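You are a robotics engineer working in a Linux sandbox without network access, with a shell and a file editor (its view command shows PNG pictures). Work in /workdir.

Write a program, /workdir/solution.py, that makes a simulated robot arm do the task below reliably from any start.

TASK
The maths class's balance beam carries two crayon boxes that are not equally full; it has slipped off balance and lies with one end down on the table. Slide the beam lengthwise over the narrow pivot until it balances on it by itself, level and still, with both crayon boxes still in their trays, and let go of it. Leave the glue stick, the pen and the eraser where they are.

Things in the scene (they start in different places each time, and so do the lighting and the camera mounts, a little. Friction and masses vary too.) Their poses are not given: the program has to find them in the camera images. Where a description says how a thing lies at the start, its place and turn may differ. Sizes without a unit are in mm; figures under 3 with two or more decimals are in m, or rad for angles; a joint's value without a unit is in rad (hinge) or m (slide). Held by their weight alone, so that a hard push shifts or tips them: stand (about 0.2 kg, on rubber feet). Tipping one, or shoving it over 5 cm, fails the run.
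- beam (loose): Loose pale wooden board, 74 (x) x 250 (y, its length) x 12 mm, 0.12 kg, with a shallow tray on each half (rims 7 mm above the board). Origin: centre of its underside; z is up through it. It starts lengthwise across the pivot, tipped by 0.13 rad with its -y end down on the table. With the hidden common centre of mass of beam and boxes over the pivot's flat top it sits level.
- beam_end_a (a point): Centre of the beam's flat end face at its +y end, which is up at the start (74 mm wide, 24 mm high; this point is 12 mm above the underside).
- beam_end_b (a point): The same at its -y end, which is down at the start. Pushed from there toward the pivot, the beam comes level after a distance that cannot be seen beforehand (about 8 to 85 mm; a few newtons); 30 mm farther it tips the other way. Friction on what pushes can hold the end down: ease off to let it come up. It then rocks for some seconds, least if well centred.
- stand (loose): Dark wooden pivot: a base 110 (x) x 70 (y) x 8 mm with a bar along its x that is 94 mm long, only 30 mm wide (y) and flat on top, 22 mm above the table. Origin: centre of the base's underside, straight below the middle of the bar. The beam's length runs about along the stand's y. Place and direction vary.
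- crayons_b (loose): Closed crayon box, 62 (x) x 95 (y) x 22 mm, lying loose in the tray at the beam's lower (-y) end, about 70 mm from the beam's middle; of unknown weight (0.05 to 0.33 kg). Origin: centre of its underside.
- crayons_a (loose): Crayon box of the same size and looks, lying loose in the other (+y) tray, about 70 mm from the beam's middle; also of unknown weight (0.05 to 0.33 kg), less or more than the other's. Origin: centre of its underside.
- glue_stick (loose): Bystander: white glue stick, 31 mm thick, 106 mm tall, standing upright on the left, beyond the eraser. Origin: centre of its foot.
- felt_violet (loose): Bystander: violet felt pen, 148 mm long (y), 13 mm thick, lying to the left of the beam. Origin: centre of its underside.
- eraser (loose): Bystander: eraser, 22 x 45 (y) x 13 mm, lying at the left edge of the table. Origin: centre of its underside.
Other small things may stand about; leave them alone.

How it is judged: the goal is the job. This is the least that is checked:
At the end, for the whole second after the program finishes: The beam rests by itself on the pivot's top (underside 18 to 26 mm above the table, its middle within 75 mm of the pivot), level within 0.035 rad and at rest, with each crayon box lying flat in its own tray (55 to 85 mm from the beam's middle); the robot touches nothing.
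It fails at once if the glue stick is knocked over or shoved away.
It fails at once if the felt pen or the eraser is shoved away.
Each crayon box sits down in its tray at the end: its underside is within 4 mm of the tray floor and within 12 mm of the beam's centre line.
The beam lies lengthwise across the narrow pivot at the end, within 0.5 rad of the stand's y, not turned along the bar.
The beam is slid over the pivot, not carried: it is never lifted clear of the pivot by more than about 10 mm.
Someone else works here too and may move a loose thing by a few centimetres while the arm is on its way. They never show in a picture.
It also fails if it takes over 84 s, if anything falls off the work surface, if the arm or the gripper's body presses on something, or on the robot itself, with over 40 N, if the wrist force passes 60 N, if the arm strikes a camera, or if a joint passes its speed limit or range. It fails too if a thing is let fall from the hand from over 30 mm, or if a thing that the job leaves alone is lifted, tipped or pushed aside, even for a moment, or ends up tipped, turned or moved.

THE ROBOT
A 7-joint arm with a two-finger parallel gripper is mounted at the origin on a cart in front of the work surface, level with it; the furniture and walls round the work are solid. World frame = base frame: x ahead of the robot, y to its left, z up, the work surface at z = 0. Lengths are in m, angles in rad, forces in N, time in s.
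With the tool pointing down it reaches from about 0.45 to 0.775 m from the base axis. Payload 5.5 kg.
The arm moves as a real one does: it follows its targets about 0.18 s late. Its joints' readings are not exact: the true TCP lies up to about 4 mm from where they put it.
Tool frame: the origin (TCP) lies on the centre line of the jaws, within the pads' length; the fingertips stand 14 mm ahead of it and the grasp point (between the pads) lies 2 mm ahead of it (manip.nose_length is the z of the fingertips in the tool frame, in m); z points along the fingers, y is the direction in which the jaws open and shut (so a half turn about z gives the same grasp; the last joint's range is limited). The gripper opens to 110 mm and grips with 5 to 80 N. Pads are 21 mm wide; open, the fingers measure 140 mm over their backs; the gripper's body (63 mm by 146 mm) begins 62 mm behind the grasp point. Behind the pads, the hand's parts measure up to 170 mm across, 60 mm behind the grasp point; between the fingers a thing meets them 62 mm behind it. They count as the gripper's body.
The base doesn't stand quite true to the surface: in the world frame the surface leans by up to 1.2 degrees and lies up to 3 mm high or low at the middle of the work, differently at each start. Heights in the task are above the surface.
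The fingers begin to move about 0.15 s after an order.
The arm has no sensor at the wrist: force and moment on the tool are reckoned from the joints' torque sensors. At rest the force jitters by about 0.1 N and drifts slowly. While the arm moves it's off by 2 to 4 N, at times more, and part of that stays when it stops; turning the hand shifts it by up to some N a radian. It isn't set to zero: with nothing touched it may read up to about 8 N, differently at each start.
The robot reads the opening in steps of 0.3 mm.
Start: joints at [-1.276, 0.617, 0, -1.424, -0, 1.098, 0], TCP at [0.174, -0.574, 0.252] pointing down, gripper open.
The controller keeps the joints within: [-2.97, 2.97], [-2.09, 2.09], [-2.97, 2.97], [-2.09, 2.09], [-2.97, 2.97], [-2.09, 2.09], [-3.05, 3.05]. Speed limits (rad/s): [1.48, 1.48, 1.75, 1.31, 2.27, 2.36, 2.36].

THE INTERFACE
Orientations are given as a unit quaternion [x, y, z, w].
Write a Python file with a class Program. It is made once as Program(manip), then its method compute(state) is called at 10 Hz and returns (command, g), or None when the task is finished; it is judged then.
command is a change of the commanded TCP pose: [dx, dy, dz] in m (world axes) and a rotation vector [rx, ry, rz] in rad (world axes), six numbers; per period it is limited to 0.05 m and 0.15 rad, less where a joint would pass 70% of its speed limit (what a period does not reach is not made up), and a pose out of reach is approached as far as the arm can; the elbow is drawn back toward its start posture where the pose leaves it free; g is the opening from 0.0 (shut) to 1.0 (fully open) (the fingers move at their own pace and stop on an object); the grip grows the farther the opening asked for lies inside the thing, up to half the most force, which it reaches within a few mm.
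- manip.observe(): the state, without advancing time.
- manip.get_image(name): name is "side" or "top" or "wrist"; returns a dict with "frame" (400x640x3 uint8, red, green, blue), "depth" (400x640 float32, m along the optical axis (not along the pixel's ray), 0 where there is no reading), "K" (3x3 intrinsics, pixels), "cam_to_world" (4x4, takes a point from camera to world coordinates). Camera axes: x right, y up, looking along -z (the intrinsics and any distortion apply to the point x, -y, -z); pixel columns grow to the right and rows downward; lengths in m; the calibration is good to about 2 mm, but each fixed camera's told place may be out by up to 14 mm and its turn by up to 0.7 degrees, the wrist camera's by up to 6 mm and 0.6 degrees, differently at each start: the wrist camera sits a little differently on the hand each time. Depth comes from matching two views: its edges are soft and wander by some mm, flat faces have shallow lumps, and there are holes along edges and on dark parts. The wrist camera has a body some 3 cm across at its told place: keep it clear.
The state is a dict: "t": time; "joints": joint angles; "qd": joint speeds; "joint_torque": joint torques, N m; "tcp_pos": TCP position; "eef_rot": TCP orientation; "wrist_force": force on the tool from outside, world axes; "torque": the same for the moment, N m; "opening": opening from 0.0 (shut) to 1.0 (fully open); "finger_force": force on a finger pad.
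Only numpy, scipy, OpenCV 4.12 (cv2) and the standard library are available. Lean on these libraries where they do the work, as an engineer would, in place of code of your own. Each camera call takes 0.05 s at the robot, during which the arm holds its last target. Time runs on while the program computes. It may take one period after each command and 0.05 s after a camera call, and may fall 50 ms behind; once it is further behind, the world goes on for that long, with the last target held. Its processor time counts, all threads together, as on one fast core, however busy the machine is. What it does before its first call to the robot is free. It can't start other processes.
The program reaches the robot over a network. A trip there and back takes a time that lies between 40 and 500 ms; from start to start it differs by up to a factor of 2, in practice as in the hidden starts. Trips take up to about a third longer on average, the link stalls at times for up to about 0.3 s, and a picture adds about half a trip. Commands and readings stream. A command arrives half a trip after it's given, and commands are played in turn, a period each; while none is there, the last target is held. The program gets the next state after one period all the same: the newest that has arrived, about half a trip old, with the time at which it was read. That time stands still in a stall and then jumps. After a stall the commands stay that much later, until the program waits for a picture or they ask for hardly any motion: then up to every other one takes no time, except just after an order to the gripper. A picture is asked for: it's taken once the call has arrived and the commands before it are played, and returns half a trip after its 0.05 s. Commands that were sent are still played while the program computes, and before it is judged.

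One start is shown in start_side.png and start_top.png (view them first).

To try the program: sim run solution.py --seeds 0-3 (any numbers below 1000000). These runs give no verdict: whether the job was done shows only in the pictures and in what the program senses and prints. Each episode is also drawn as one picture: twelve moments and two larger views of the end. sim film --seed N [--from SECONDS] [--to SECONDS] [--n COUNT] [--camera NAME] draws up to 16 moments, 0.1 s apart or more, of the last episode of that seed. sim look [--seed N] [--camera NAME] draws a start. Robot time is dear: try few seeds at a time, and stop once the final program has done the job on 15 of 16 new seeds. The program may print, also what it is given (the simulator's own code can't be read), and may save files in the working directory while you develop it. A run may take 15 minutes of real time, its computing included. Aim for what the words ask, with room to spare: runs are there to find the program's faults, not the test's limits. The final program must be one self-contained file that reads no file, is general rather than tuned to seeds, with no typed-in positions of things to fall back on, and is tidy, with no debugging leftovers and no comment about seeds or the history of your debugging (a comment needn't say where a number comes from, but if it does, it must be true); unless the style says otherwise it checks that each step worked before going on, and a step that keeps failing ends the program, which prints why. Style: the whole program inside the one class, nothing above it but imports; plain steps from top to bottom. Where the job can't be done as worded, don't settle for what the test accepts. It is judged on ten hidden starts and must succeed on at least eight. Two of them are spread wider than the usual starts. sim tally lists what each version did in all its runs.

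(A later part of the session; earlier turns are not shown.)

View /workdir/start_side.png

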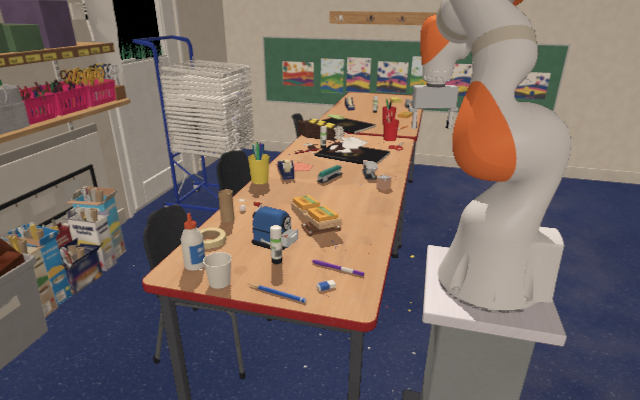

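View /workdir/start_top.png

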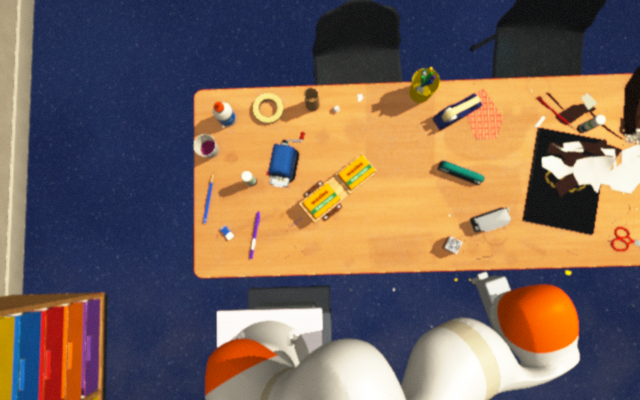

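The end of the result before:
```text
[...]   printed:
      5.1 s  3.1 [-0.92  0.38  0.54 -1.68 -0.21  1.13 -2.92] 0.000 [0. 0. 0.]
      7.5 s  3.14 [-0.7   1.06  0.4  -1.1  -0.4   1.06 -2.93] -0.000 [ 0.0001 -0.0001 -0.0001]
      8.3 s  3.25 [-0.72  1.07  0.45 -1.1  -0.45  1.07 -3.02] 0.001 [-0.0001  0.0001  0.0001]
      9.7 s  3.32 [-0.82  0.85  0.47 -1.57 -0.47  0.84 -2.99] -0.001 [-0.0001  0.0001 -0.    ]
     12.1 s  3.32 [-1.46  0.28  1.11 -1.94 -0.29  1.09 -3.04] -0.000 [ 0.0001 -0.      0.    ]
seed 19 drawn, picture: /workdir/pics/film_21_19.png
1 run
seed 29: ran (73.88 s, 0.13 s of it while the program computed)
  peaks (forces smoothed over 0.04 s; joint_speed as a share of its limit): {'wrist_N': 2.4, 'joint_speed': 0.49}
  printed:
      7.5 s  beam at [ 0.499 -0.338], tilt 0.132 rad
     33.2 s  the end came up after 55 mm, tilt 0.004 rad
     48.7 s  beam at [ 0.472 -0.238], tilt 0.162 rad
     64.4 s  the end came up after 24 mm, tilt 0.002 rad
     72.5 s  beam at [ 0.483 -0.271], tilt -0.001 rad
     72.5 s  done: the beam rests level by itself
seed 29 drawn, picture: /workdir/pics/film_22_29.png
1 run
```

```bash
cd /workdir; sed -n 55,235p solution.py; awk 'length>110' solution.py; sim run solution.py --seeds 1000-1007
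```

```text
    def compute(self, state):
        self.state = state
        if state["t"] > self.DEADLINE:
            self.say("giving up: out of time")
            return None
        command = next(self.steps, None)
        return None if command is None else (command, self.opening)

    def say(self, text):
        print(f"{self.state['t']:5.1f} s  {text}")

    # ------------------------------------------------------------------ the job

    def run(self):
        beam = None
        for _ in range(6):
            try:
                if beam is None:
                    beam = self.find_beam("top")
                beam = yield from self.survey(beam)
                if abs(beam.tilt) < self.LEVEL:
                    self.say("done: the beam rests level by itself")
                    return
                turn = self.plan_swing(beam)
                if turn:
                    yield from self.swing(beam, turn)
                elif self.room_ahead(beam) < self.NUDGE + self.CLEARANCE or not beam.free_behind:
                    self.say("giving up: the beam cannot be slid without touching something else")
                    return
                else:
                    yield from self.nudge_until_level(beam)
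            except self.Retry as why:
                self.say(f"step failed: {why}")
                yield from self.wait_for_fingers()
            yield from self.withdraw()
        self.say("giving up: the beam is not balanced after repeated tries")

    def survey(self, beam):
        """Looks at the whole beam from above, once it lies still."""
        self.opening = 1.0
        for _ in range(3):
            expected = beam.centre
            place = expected + 0.06 * beam.ahead
            place *= max(1.0, 0.41 / np.linalg.norm(place))
            yield from self.move_to(place + self.SURVEY_HEIGHT * self.UP, beam.ahead)
            beam = yield from self.wait_until_still(lambda: self.find_beam("wrist"), 0.003)
            whole = abs(beam.length - (self.LENGTH - 2 * self.LID_INSET)) < 0.015
            if whole and np.linalg.norm(beam.centre - expected) < 0.04:
                self.say(f"beam at {beam.centre[:2].round(3)}, tilt {beam.tilt:.3f} rad")
                return beam
        raise self.Retry("no clear view of the beam with both boxes lying flat on it")

    def plan_swing(self, beam):
        """The least turn that leaves room for the longest slide, or else the most room."""
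        needed = self.low_arm(beam) - self.SHORTEST_ARM + self.CLEARANCE
        room = self.room_ahead(beam)
        if room >= needed:
            return 0.0
        turns = sorted(np.linspace(-self.MAX_SWING, self.MAX_SWING, 25) - self.swung, key=abs)
        rooms = [min(needed, self.room_ahead(beam, turn, margin=0.009)) for turn in turns]
        best = int(np.argmax(rooms))
        return turns[best] if rooms[best] >= min(needed, room + 0.005) else 0.0

    def swing(self, beam, turn):
        """Takes the low end by its sides and turns the beam on the pivot."""
        self.say(f"{1000 * self.room_ahead(beam):.0f} mm free ahead: turning the beam by {turn:.2f} rad")
        end = yield from self.line_up(beam)
        place = self.hand_place(end, -0.045)
        self.opening = 0.9
        yield from self.move_to(place + self.READY_HEIGHT * self.UP, end.ahead)
        if self.state["opening"] < 0.85:
            yield from self.wait_for_fingers()
        yield from self.move_to(place + self.WORK_HEIGHT * self.UP, end.ahead, 0.09, guarded=True)
        try:
            self.opening = 0.6
            yield from self.wait_for_fingers()
            if abs(0.110 * self.state["opening"] - self.WIDTH) > 0.004:
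                raise self.Retry("the fingers did not close on the beam")
            rotation, hub = Rotation.from_rotvec(turn * self.UP), self.swing_hub(beam)
            target = hub + rotation.apply(place - hub)
            target[2] = self.plane_z(end.table, target)
            self.swung += turn
            beam.ahead = rotation.apply(beam.ahead)
            # Easing the end off the table keeps the firm grip from pressing it down.
            yield from self.glide(0.002 * self.UP, 0.02)
            yield from self.glide(target - place, 0.03, turn * self.UP, guarded=True)
            yield from self.settle()
        finally:
            self.opening = 0.9
        yield from self.wait_for_fingers()

    def line_up(self, beam):
        """Brings the hand above the low end, and checks that it is still where it was seen."""
        self.opening = self.PUSH_OPENING
        expected = beam.centre - self.LENGTH / 2 * beam.ahead
        yield from self.move_to(expected - 0.02 * beam.ahead + self.READY_HEIGHT * self.UP, beam.ahead)
        self.fingers = self.find_fingers()
        end = self.find_end()
        if np.linalg.norm((end.point - expected)[:2]) > 0.012:
            raise self.Retry("the beam has been moved")
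        return end

    def nudge_until_level(self, beam):
        """Nudges and eases off until the end stays up, then centres the beam on the pivot."""
        end = yield from self.line_up(beam)
        place = self.hand_place(end, self.STANDOFF)
        yield from self.move_to(place + self.READY_HEIGHT * self.UP, end.ahead)
        if np.linalg.norm(self.find_end().point - end.point) > 0.005:
            raise self.Retry("the beam has been moved")
        yield from self.move_to(place + self.WORK_HEIGHT * self.UP, end.ahead, 0.09, guarded=True)

        first = end = self.find_end()
        room = self.room_ahead(beam) - self.CLEARANCE
        gap, slid = self.STANDOFF - 0.003, 0.0     # the first nudge errs on the short side
        for _ in range(16):
            if slid + self.NUDGE > room:
                raise self.Retry("something stands in the beam's way")
            yield from self.push(end, gap + self.NUDGE)
            gap = self.EASE_OFF
            # A second look tells an end that lies on the table from one that is rocking.
            end = self.find_end()
            if end.is_down:
                yield from self.hold(1)
                end = self.find_end()
            beam.centre = (end.point + self.LENGTH / 2 * end.ahead) * [1, 1, 0]
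            if not end.is_down:
                end = yield from self.wait_until_still(self.find_end, 0.02)
            slid = (end.point - first.point) @ first.ahead
            if not end.is_down:
                break
            if abs(self.low_arm(first) - self.low_arm(end) - slid) > 0.02:
                raise self.Retry("the stand is moving with the beam")
        else:
            raise self.Retry("the low end does not come up")
        self.say(f"the end came up after {1000 * slid:.0f} mm, tilt {end.tilt:.3f} rad")
        if end.tilt < -3 * self.LEVEL:
            raise self.Retry("the beam tipped the other way")

        # Coming level draws the end face's top edge about 2 mm farther from the fingers.
        yield from self.push(end, gap + 0.002 + np.clip(room - slid, 0.0, self.CENTRING))

    def push(self, end, stroke):
        """Checks that the end lies before the fingers, moves them ahead by stroke and eases off."""
        ahead = self.hand_ahead()
        gap, aside = self.local(self.hand_place(end, 0.0), self.state["tcp_pos"], ahead)
        if not -0.004 < gap < 0.018 or abs(aside) > 0.012:
            raise self.Retry("the beam's end is no longer in front of the fingers")
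        stroke = stroke * ahead + stroke * (end.table[:2] @ ahead[:2]) * self.UP
        yield from self.glide(stroke, 0.03, guarded=True)
        yield from self.hold(2)
        yield from self.glide(-self.EASE_OFF * ahead, 0.04)
        yield from self.hold(4)

    def withdraw(self):
        """Backs away from the end face and rises clear of everything."""
        height = self.state["tcp_pos"][2]
        if height < 0.08:
            yield from self.glide(-0.006 * self.hand_ahead(), 0.04)
        if height < 0.18:
            yield from self.glide((0.18 - height) * self.UP, 0.2)
        yield from self.settle()

    def wait_until_still(self, look, tolerance):
        """Repeats look() at uneven intervals until the tilt has stopped changing."""
        tilts = []
        for count in range(30):
            seen = look()
            tilts.append(seen.tilt)
            if len(tilts) >= 4 and np.ptp(tilts[-4:]) < tolerance:
                return seen
            yield from self.hold(1 + count % 2)
        raise self.Retry("the beam keeps rocking")

    # ------------------------------------------------------------------- motion

    def hand_ahead(self):
        """Level direction from the fingers to the camera's side of the hand."""
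        x_axis = Rotation.from_quat(self.state["eef_rot"]).as_matrix()[:, 0]
        return self.direction(np.arctan2(-x_axis[1], -x_axis[0]))

    def hand_place(self, end, gap):
seed 1000: ran (43.7 s, 0.08 s of it while the program computed)
  peaks (forces smoothed over 0.04 s; joint_speed as a share of its limit): {'wrist_N': 2.9, 'joint_speed': 0.35}
  printed:
      7.4 s  beam at [ 0.444 -0.226], tilt 0.132 rad
     34.9 s  the end came up after 62 mm, tilt -0.000 rad
     42.4 s  beam at [ 0.427 -0.158], tilt -0.000 rad
     42.4 s  done: the beam rests level by itself
seed 1001: ran (35.3 s, 0.17 s of it while the program computed)
  peaks (forces smoothed over 0.04 s; joint_speed as a share of its limit): {'wrist_N': 2.59, 'joint_speed': 0.63}
  printed:
      7.3 s  beam at [ 0.415 -0.377], tilt 0.134 rad
     26.9 s  the end came up after 36 mm, tilt 0.001 rad
     34.0 s  beam at [ 0.378 -0.354], tilt 0.000 rad
     34.0 s  done: the beam rests level by itself
seed 1002: ran (40.42 s, 0.17 s of it while the program computed)
  peaks (forces smoothed over 0.04 s; joint_speed as a share of its limit): {'wrist_N': 1.54, 'joint_speed': 0.4}
  printed:
      7.7 s  beam at [ 0.439 -0.351], tilt 0.132 rad
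     31.9 s  the end came up after 44 mm, tilt 0.013 rad
     39.0 s  beam at [ 0.417 -0.303], tilt -0.000 rad
     39.0 s  done: the beam rests level by itself
seed 1003: ran (49.47 s, 0.12 s of it while the program computed)
  peaks (forces smoothed over 0.04 s; joint_speed as a share of its limit): {'wrist_N': 3.0, 'joint_speed': 0.44}
  printed:
      7.9 s  beam at [ 0.494 -0.339], tilt 0.135 rad
     40.0 s  the end came up after 83 mm, tilt 0.001 rad
     48.1 s  beam at [ 0.427 -0.274], tilt 0.001 rad
     48.1 s  done: the beam rests level by itself
seed 1004: ran (35.51 s, 0.11 s of it while the program computed)
  peaks (forces smoothed over 0.04 s; joint_speed as a share of its limit): {'wrist_N': 1.99, 'joint_speed': 0.4}
  printed:
      7.7 s  beam at [ 0.469 -0.33 ], tilt 0.134 rad
     27.3 s  the end came up after 29 mm, tilt 0.001 rad
     34.2 s  beam at [ 0.451 -0.297], tilt 0.002 rad
     34.2 s  done: the beam rests level by itself
seed 1005: ran (47.88 s, 0.05 s of it while the program computed)
  peaks (forces smoothed over 0.04 s; joint_speed as a share of its limit): {'wrist_N': 3.21, 'joint_speed': 0.42}
  printed:
      8.0 s  beam at [ 0.537 -0.276], tilt 0.135 rad
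     39.5 s  the end came up after 78 mm, tilt 0.012 rad
     46.5 s  beam at [ 0.48  -0.212], tilt 0.001 rad
     46.5 s  done: the beam rests level by itself
seed 1006: ran (31.27 s, 0.06 s of it while the program computed)
  peaks (forces smoothed over 0.04 s; joint_speed as a share of its limit): {'wrist_N': 1.92, 'joint_speed': 0.39}
  printed:
      7.2 s  beam at [ 0.446 -0.317], tilt 0.135 rad
     22.6 s  the end came up after 20 mm, tilt 0.000 rad
     29.9 s  beam at [ 0.441 -0.288], tilt 0.000 rad
     29.9 s  done: the beam rests level by itself
seed 1007: ran (38.28 s, 0.12 s of it while the program computed)
  peaks (forces smoothed over 0.04 s; joint_speed as a share of its limit): {'wrist_N': 1.51, 'joint_speed': 0.3}
  printed:
      7.5 s  beam at [ 0.456 -0.115], tilt 0.135 rad
     28.2 s  the end came up after 36 mm, tilt 0.005 rad
     37.0 s  beam at [ 0.447 -0.07 ], tilt 0.003 rad
     37.0 s  done: the beam rests level by itself
seed 1000 drawn, picture: /workdir/pics/film_30_1000.png
seed 1001 drawn, picture: /workdir/pics/film_30_1001.png
seed 1002 drawn, picture: /workdir/pics/film_30_1002.png
seed 1003 drawn, picture: /workdir/pics/film_30_1003.png
seed 1004 drawn, picture: /workdir/pics/film_30_1004.png
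seed 1005 drawn, picture: /workdir/pics/film_30_1005.png
seed 1006 drawn, picture: /workdir/pics/film_30_1006.png
seed 1007 drawn, picture: /workdir/pics/film_30_1007.png
8 run
```

```bash
cd /workdir; sim run solution.py --seeds 1008-1015 | grep -v "drawn\|printed"; python3 -c "
import cv2,glob,numpy as np
for n,r in(('m',range(1000,1008)),('w',range(1008,1016))):
  ims=[cv2.resize(cv2.imread(sorted(glob.glob(f'pics/film_*_{s}.png'))[-1])[675:],None,fx=.75,fy=.75,interpolation=cv2.INTER_AREA) for s in r]
  cv2.imwrite(n+'.png',np.vstack([np.hstack(ims[i:i+2]) for i in range(0,8,2)]))"; sim tally
```

View /workdir/m.png

View /workdir/w.png

```text
seed 1008: ran (40.45 s, 0.37 s of it while the program computed)
  peaks (forces smoothed over 0.04 s; joint_speed as a share of its limit): {'wrist_N': 2.09, 'joint_speed': 0.42}
      8.9 s  beam at [ 0.566 -0.194], tilt 0.133 rad
     32.2 s  the end came up after 52 mm, tilt 0.013 rad
     39.1 s  beam at [ 0.51  -0.172], tilt -0.002 rad
     39.1 s  done: the beam rests level by itself
seed 1009: ran (48.37 s, 0.29 s of it while the program computed)
  peaks (forces smoothed over 0.04 s; joint_speed as a share of its limit): {'wrist_N': 2.22, 'joint_speed': 0.38}
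      7.7 s  beam at [ 0.493 -0.378], tilt 0.134 rad
     40.0 s  the end came up after 76 mm, tilt 0.002 rad
     47.0 s  beam at [ 0.469 -0.298], tilt 0.001 rad
     47.0 s  done: the beam rests level by itself
seed 1010: ran (30.81 s, 0.32 s of it while the program computed)
  peaks (forces smoothed over 0.04 s; joint_speed as a share of its limit): {'wrist_N': 1.73, 'joint_speed': 0.68}
      4.6 s  beam at [ 0.495 -0.262], tilt 0.135 rad
     22.8 s  the end came up after 37 mm, tilt 0.010 rad
     29.5 s  beam at [ 0.452 -0.244], tilt 0.001 rad
     29.5 s  done: the beam rests level by itself
seed 1011: ran (48.75 s, 0.17 s of it while the program computed)
  peaks (forces smoothed over 0.04 s; joint_speed as a share of its limit): {'wrist_N': 2.26, 'joint_speed': 0.37}
      7.3 s  beam at [ 0.444 -0.33 ], tilt 0.134 rad
     39.2 s  the end came up after 77 mm, tilt -0.001 rad
     47.4 s  beam at [ 0.435 -0.246], tilt 0.001 rad
     47.4 s  done: the beam rests level by itself
seed 1012: ran (37.59 s, 0.14 s of it while the program computed)
  peaks (forces smoothed over 0.04 s; joint_speed as a share of its limit): {'wrist_N': 1.66, 'joint_speed': 0.4}
      8.2 s  beam at [ 0.503 -0.298], tilt 0.134 rad
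     29.4 s  the end came up after 45 mm, tilt 0.005 rad
     36.3 s  beam at [ 0.459 -0.268], tilt 0.000 rad
     36.3 s  done: the beam rests level by itself
seed 1013: ran (41.45 s, 0.31 s of it while the program computed)
  peaks (forces smoothed over 0.04 s; joint_speed as a share of its limit): {'wrist_N': 2.2, 'joint_speed': 0.42}
      7.9 s  beam at [ 0.47  -0.385], tilt 0.135 rad
     33.3 s  the end came up after 52 mm, tilt 0.001 rad
     40.1 s  beam at [ 0.442 -0.332], tilt 0.002 rad
     40.1 s  done: the beam rests level by itself
seed 1014: ran (36.81 s, 0.05 s of it while the program computed)
  peaks (forces smoothed over 0.04 s; joint_speed as a share of its limit): {'wrist_N': 1.72, 'joint_speed': 0.69}
      4.5 s  beam at [ 0.467 -0.283], tilt 0.134 rad
     28.6 s  the end came up after 54 mm, tilt 0.001 rad
     35.5 s  beam at [ 0.409 -0.261], tilt -0.000 rad
     35.5 s  done: the beam rests level by itself
seed 1015: ran (58.25 s, 0.1 s of it while the program computed)
  peaks (forces smoothed over 0.04 s; joint_speed as a share of its limit): {'wrist_N': 4.2, 'joint_speed': 0.33}
      7.2 s  beam at [ 0.527 -0.259], tilt 0.133 rad
      7.2 s  52 mm free ahead: turning the beam by 0.18 rad
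     24.9 s  beam at [ 0.528 -0.257], tilt 0.127 rad
     50.0 s  the end came up after 60 mm, tilt -0.001 rad
     56.9 s  beam at [ 0.512 -0.192], tilt -0.000 rad
     56.9 s  done: the beam rests level by itself
8 run
version 1, dump.py: 4 runs, on seeds 1-2,6,10; peak wrist force 0 N, highest fall 0 mm, largest shift of a thing to be left alone 0 mm
version 2, probe.py: 1 runs, on seeds 1; peak wrist force 2 N, highest fall 1 mm, largest shift of a thing to be left alone 0 mm
version 3, dbg.py: 3 runs, on seeds 2,10,18; peak wrist force 3 N, highest fall 0 mm, largest shift of a thing to be left alone 0 mm
version 4, dbg.py: 6 runs, on seeds 2,10,13,33,35,39; peak wrist force 1 N, highest fall 0 mm, largest shift of a thing to be left alone 0 mm
version 5, solution.py: 2 runs, on seeds 2,10; peak wrist force 5 N, highest fall 1 mm, largest shift of a thing to be left alone 0 mm
version 6, dbg.py: 1 runs, on seeds 1; peak wrist force 3 N, highest fall 2 mm, largest shift of a thing to be left alone 0 mm
version 7, solution.py: 3 runs, on seeds 35-36,39; peak wrist force 3 N, highest fall 2 mm, largest shift of a thing to be left alone 0 mm
version 8, dbg.py: 1 runs, on seeds 19; peak wrist force 2 N, highest fall 0 mm, largest shift of a thing to be left alone 0 mm
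version 9, dbg.py: 1 runs, on seeds 29; peak wrist force 2 N, highest fall 2 mm, largest shift of a thing to be left alone 0 mm
version 10, solution.py as it stands: 16 runs, on seeds 1000-1015; peak wrist force 4 N, highest fall 3 mm, largest shift of a thing to be left alone 0 mm
```

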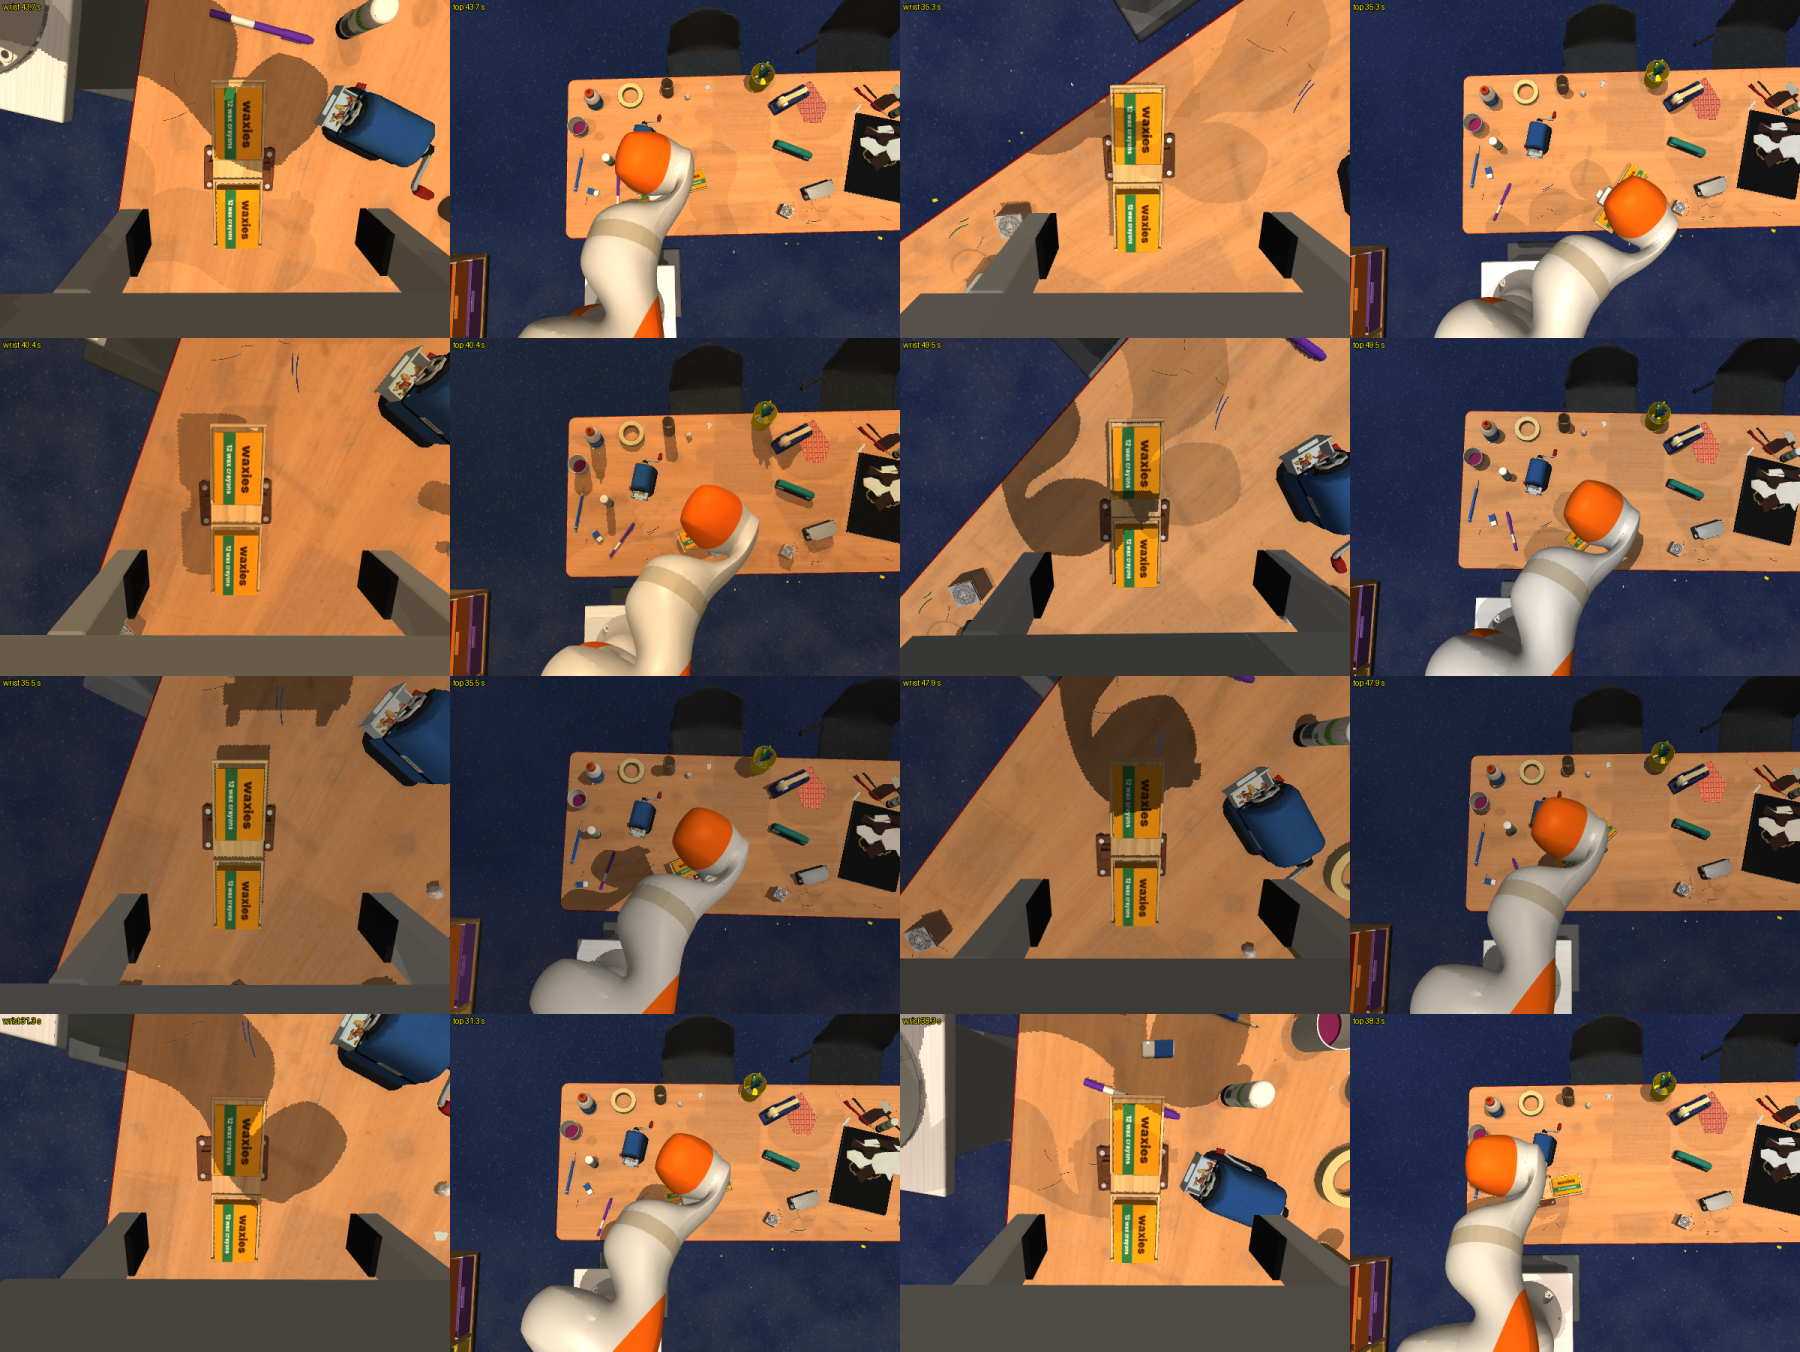

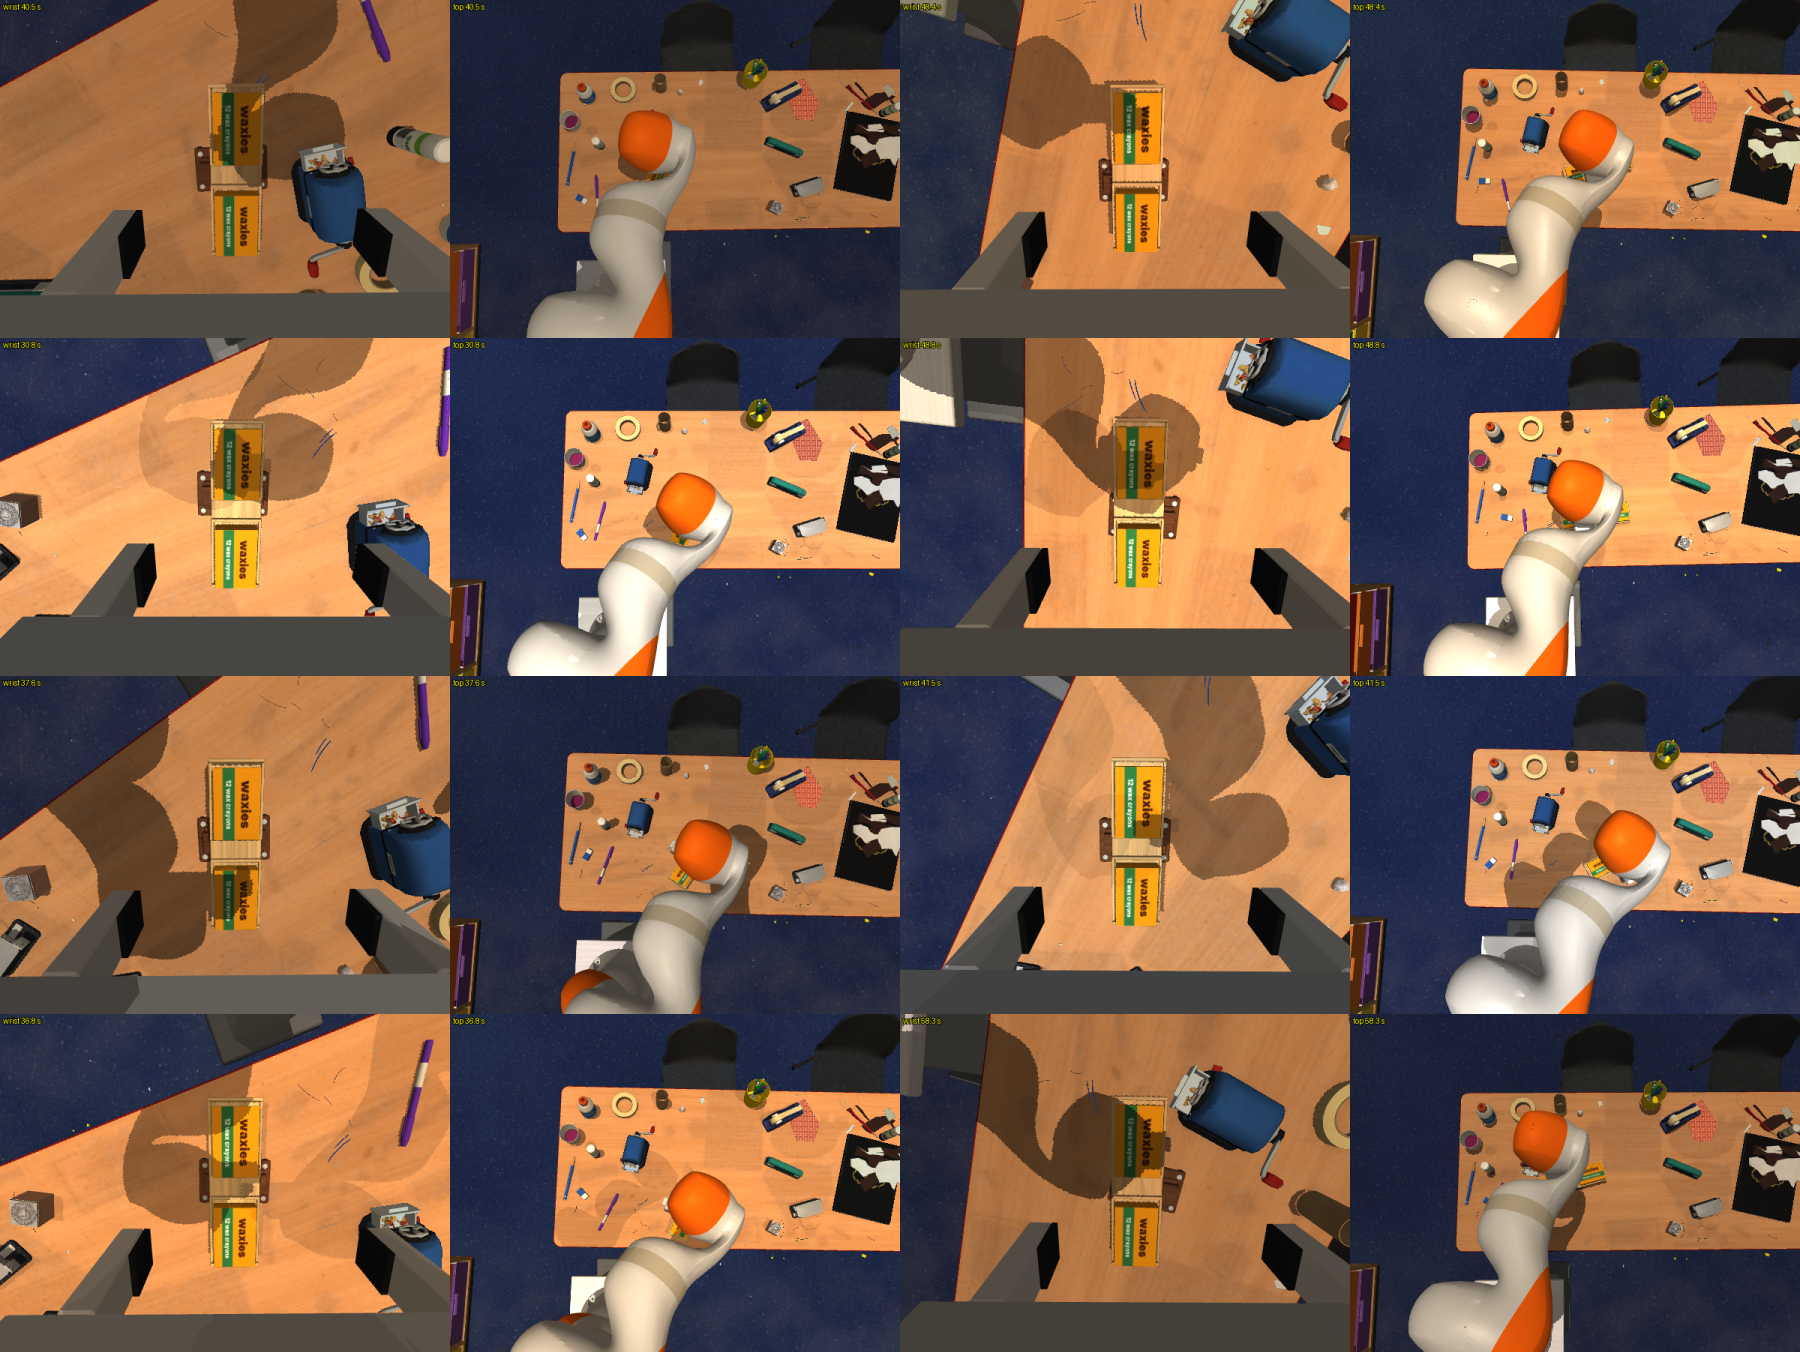

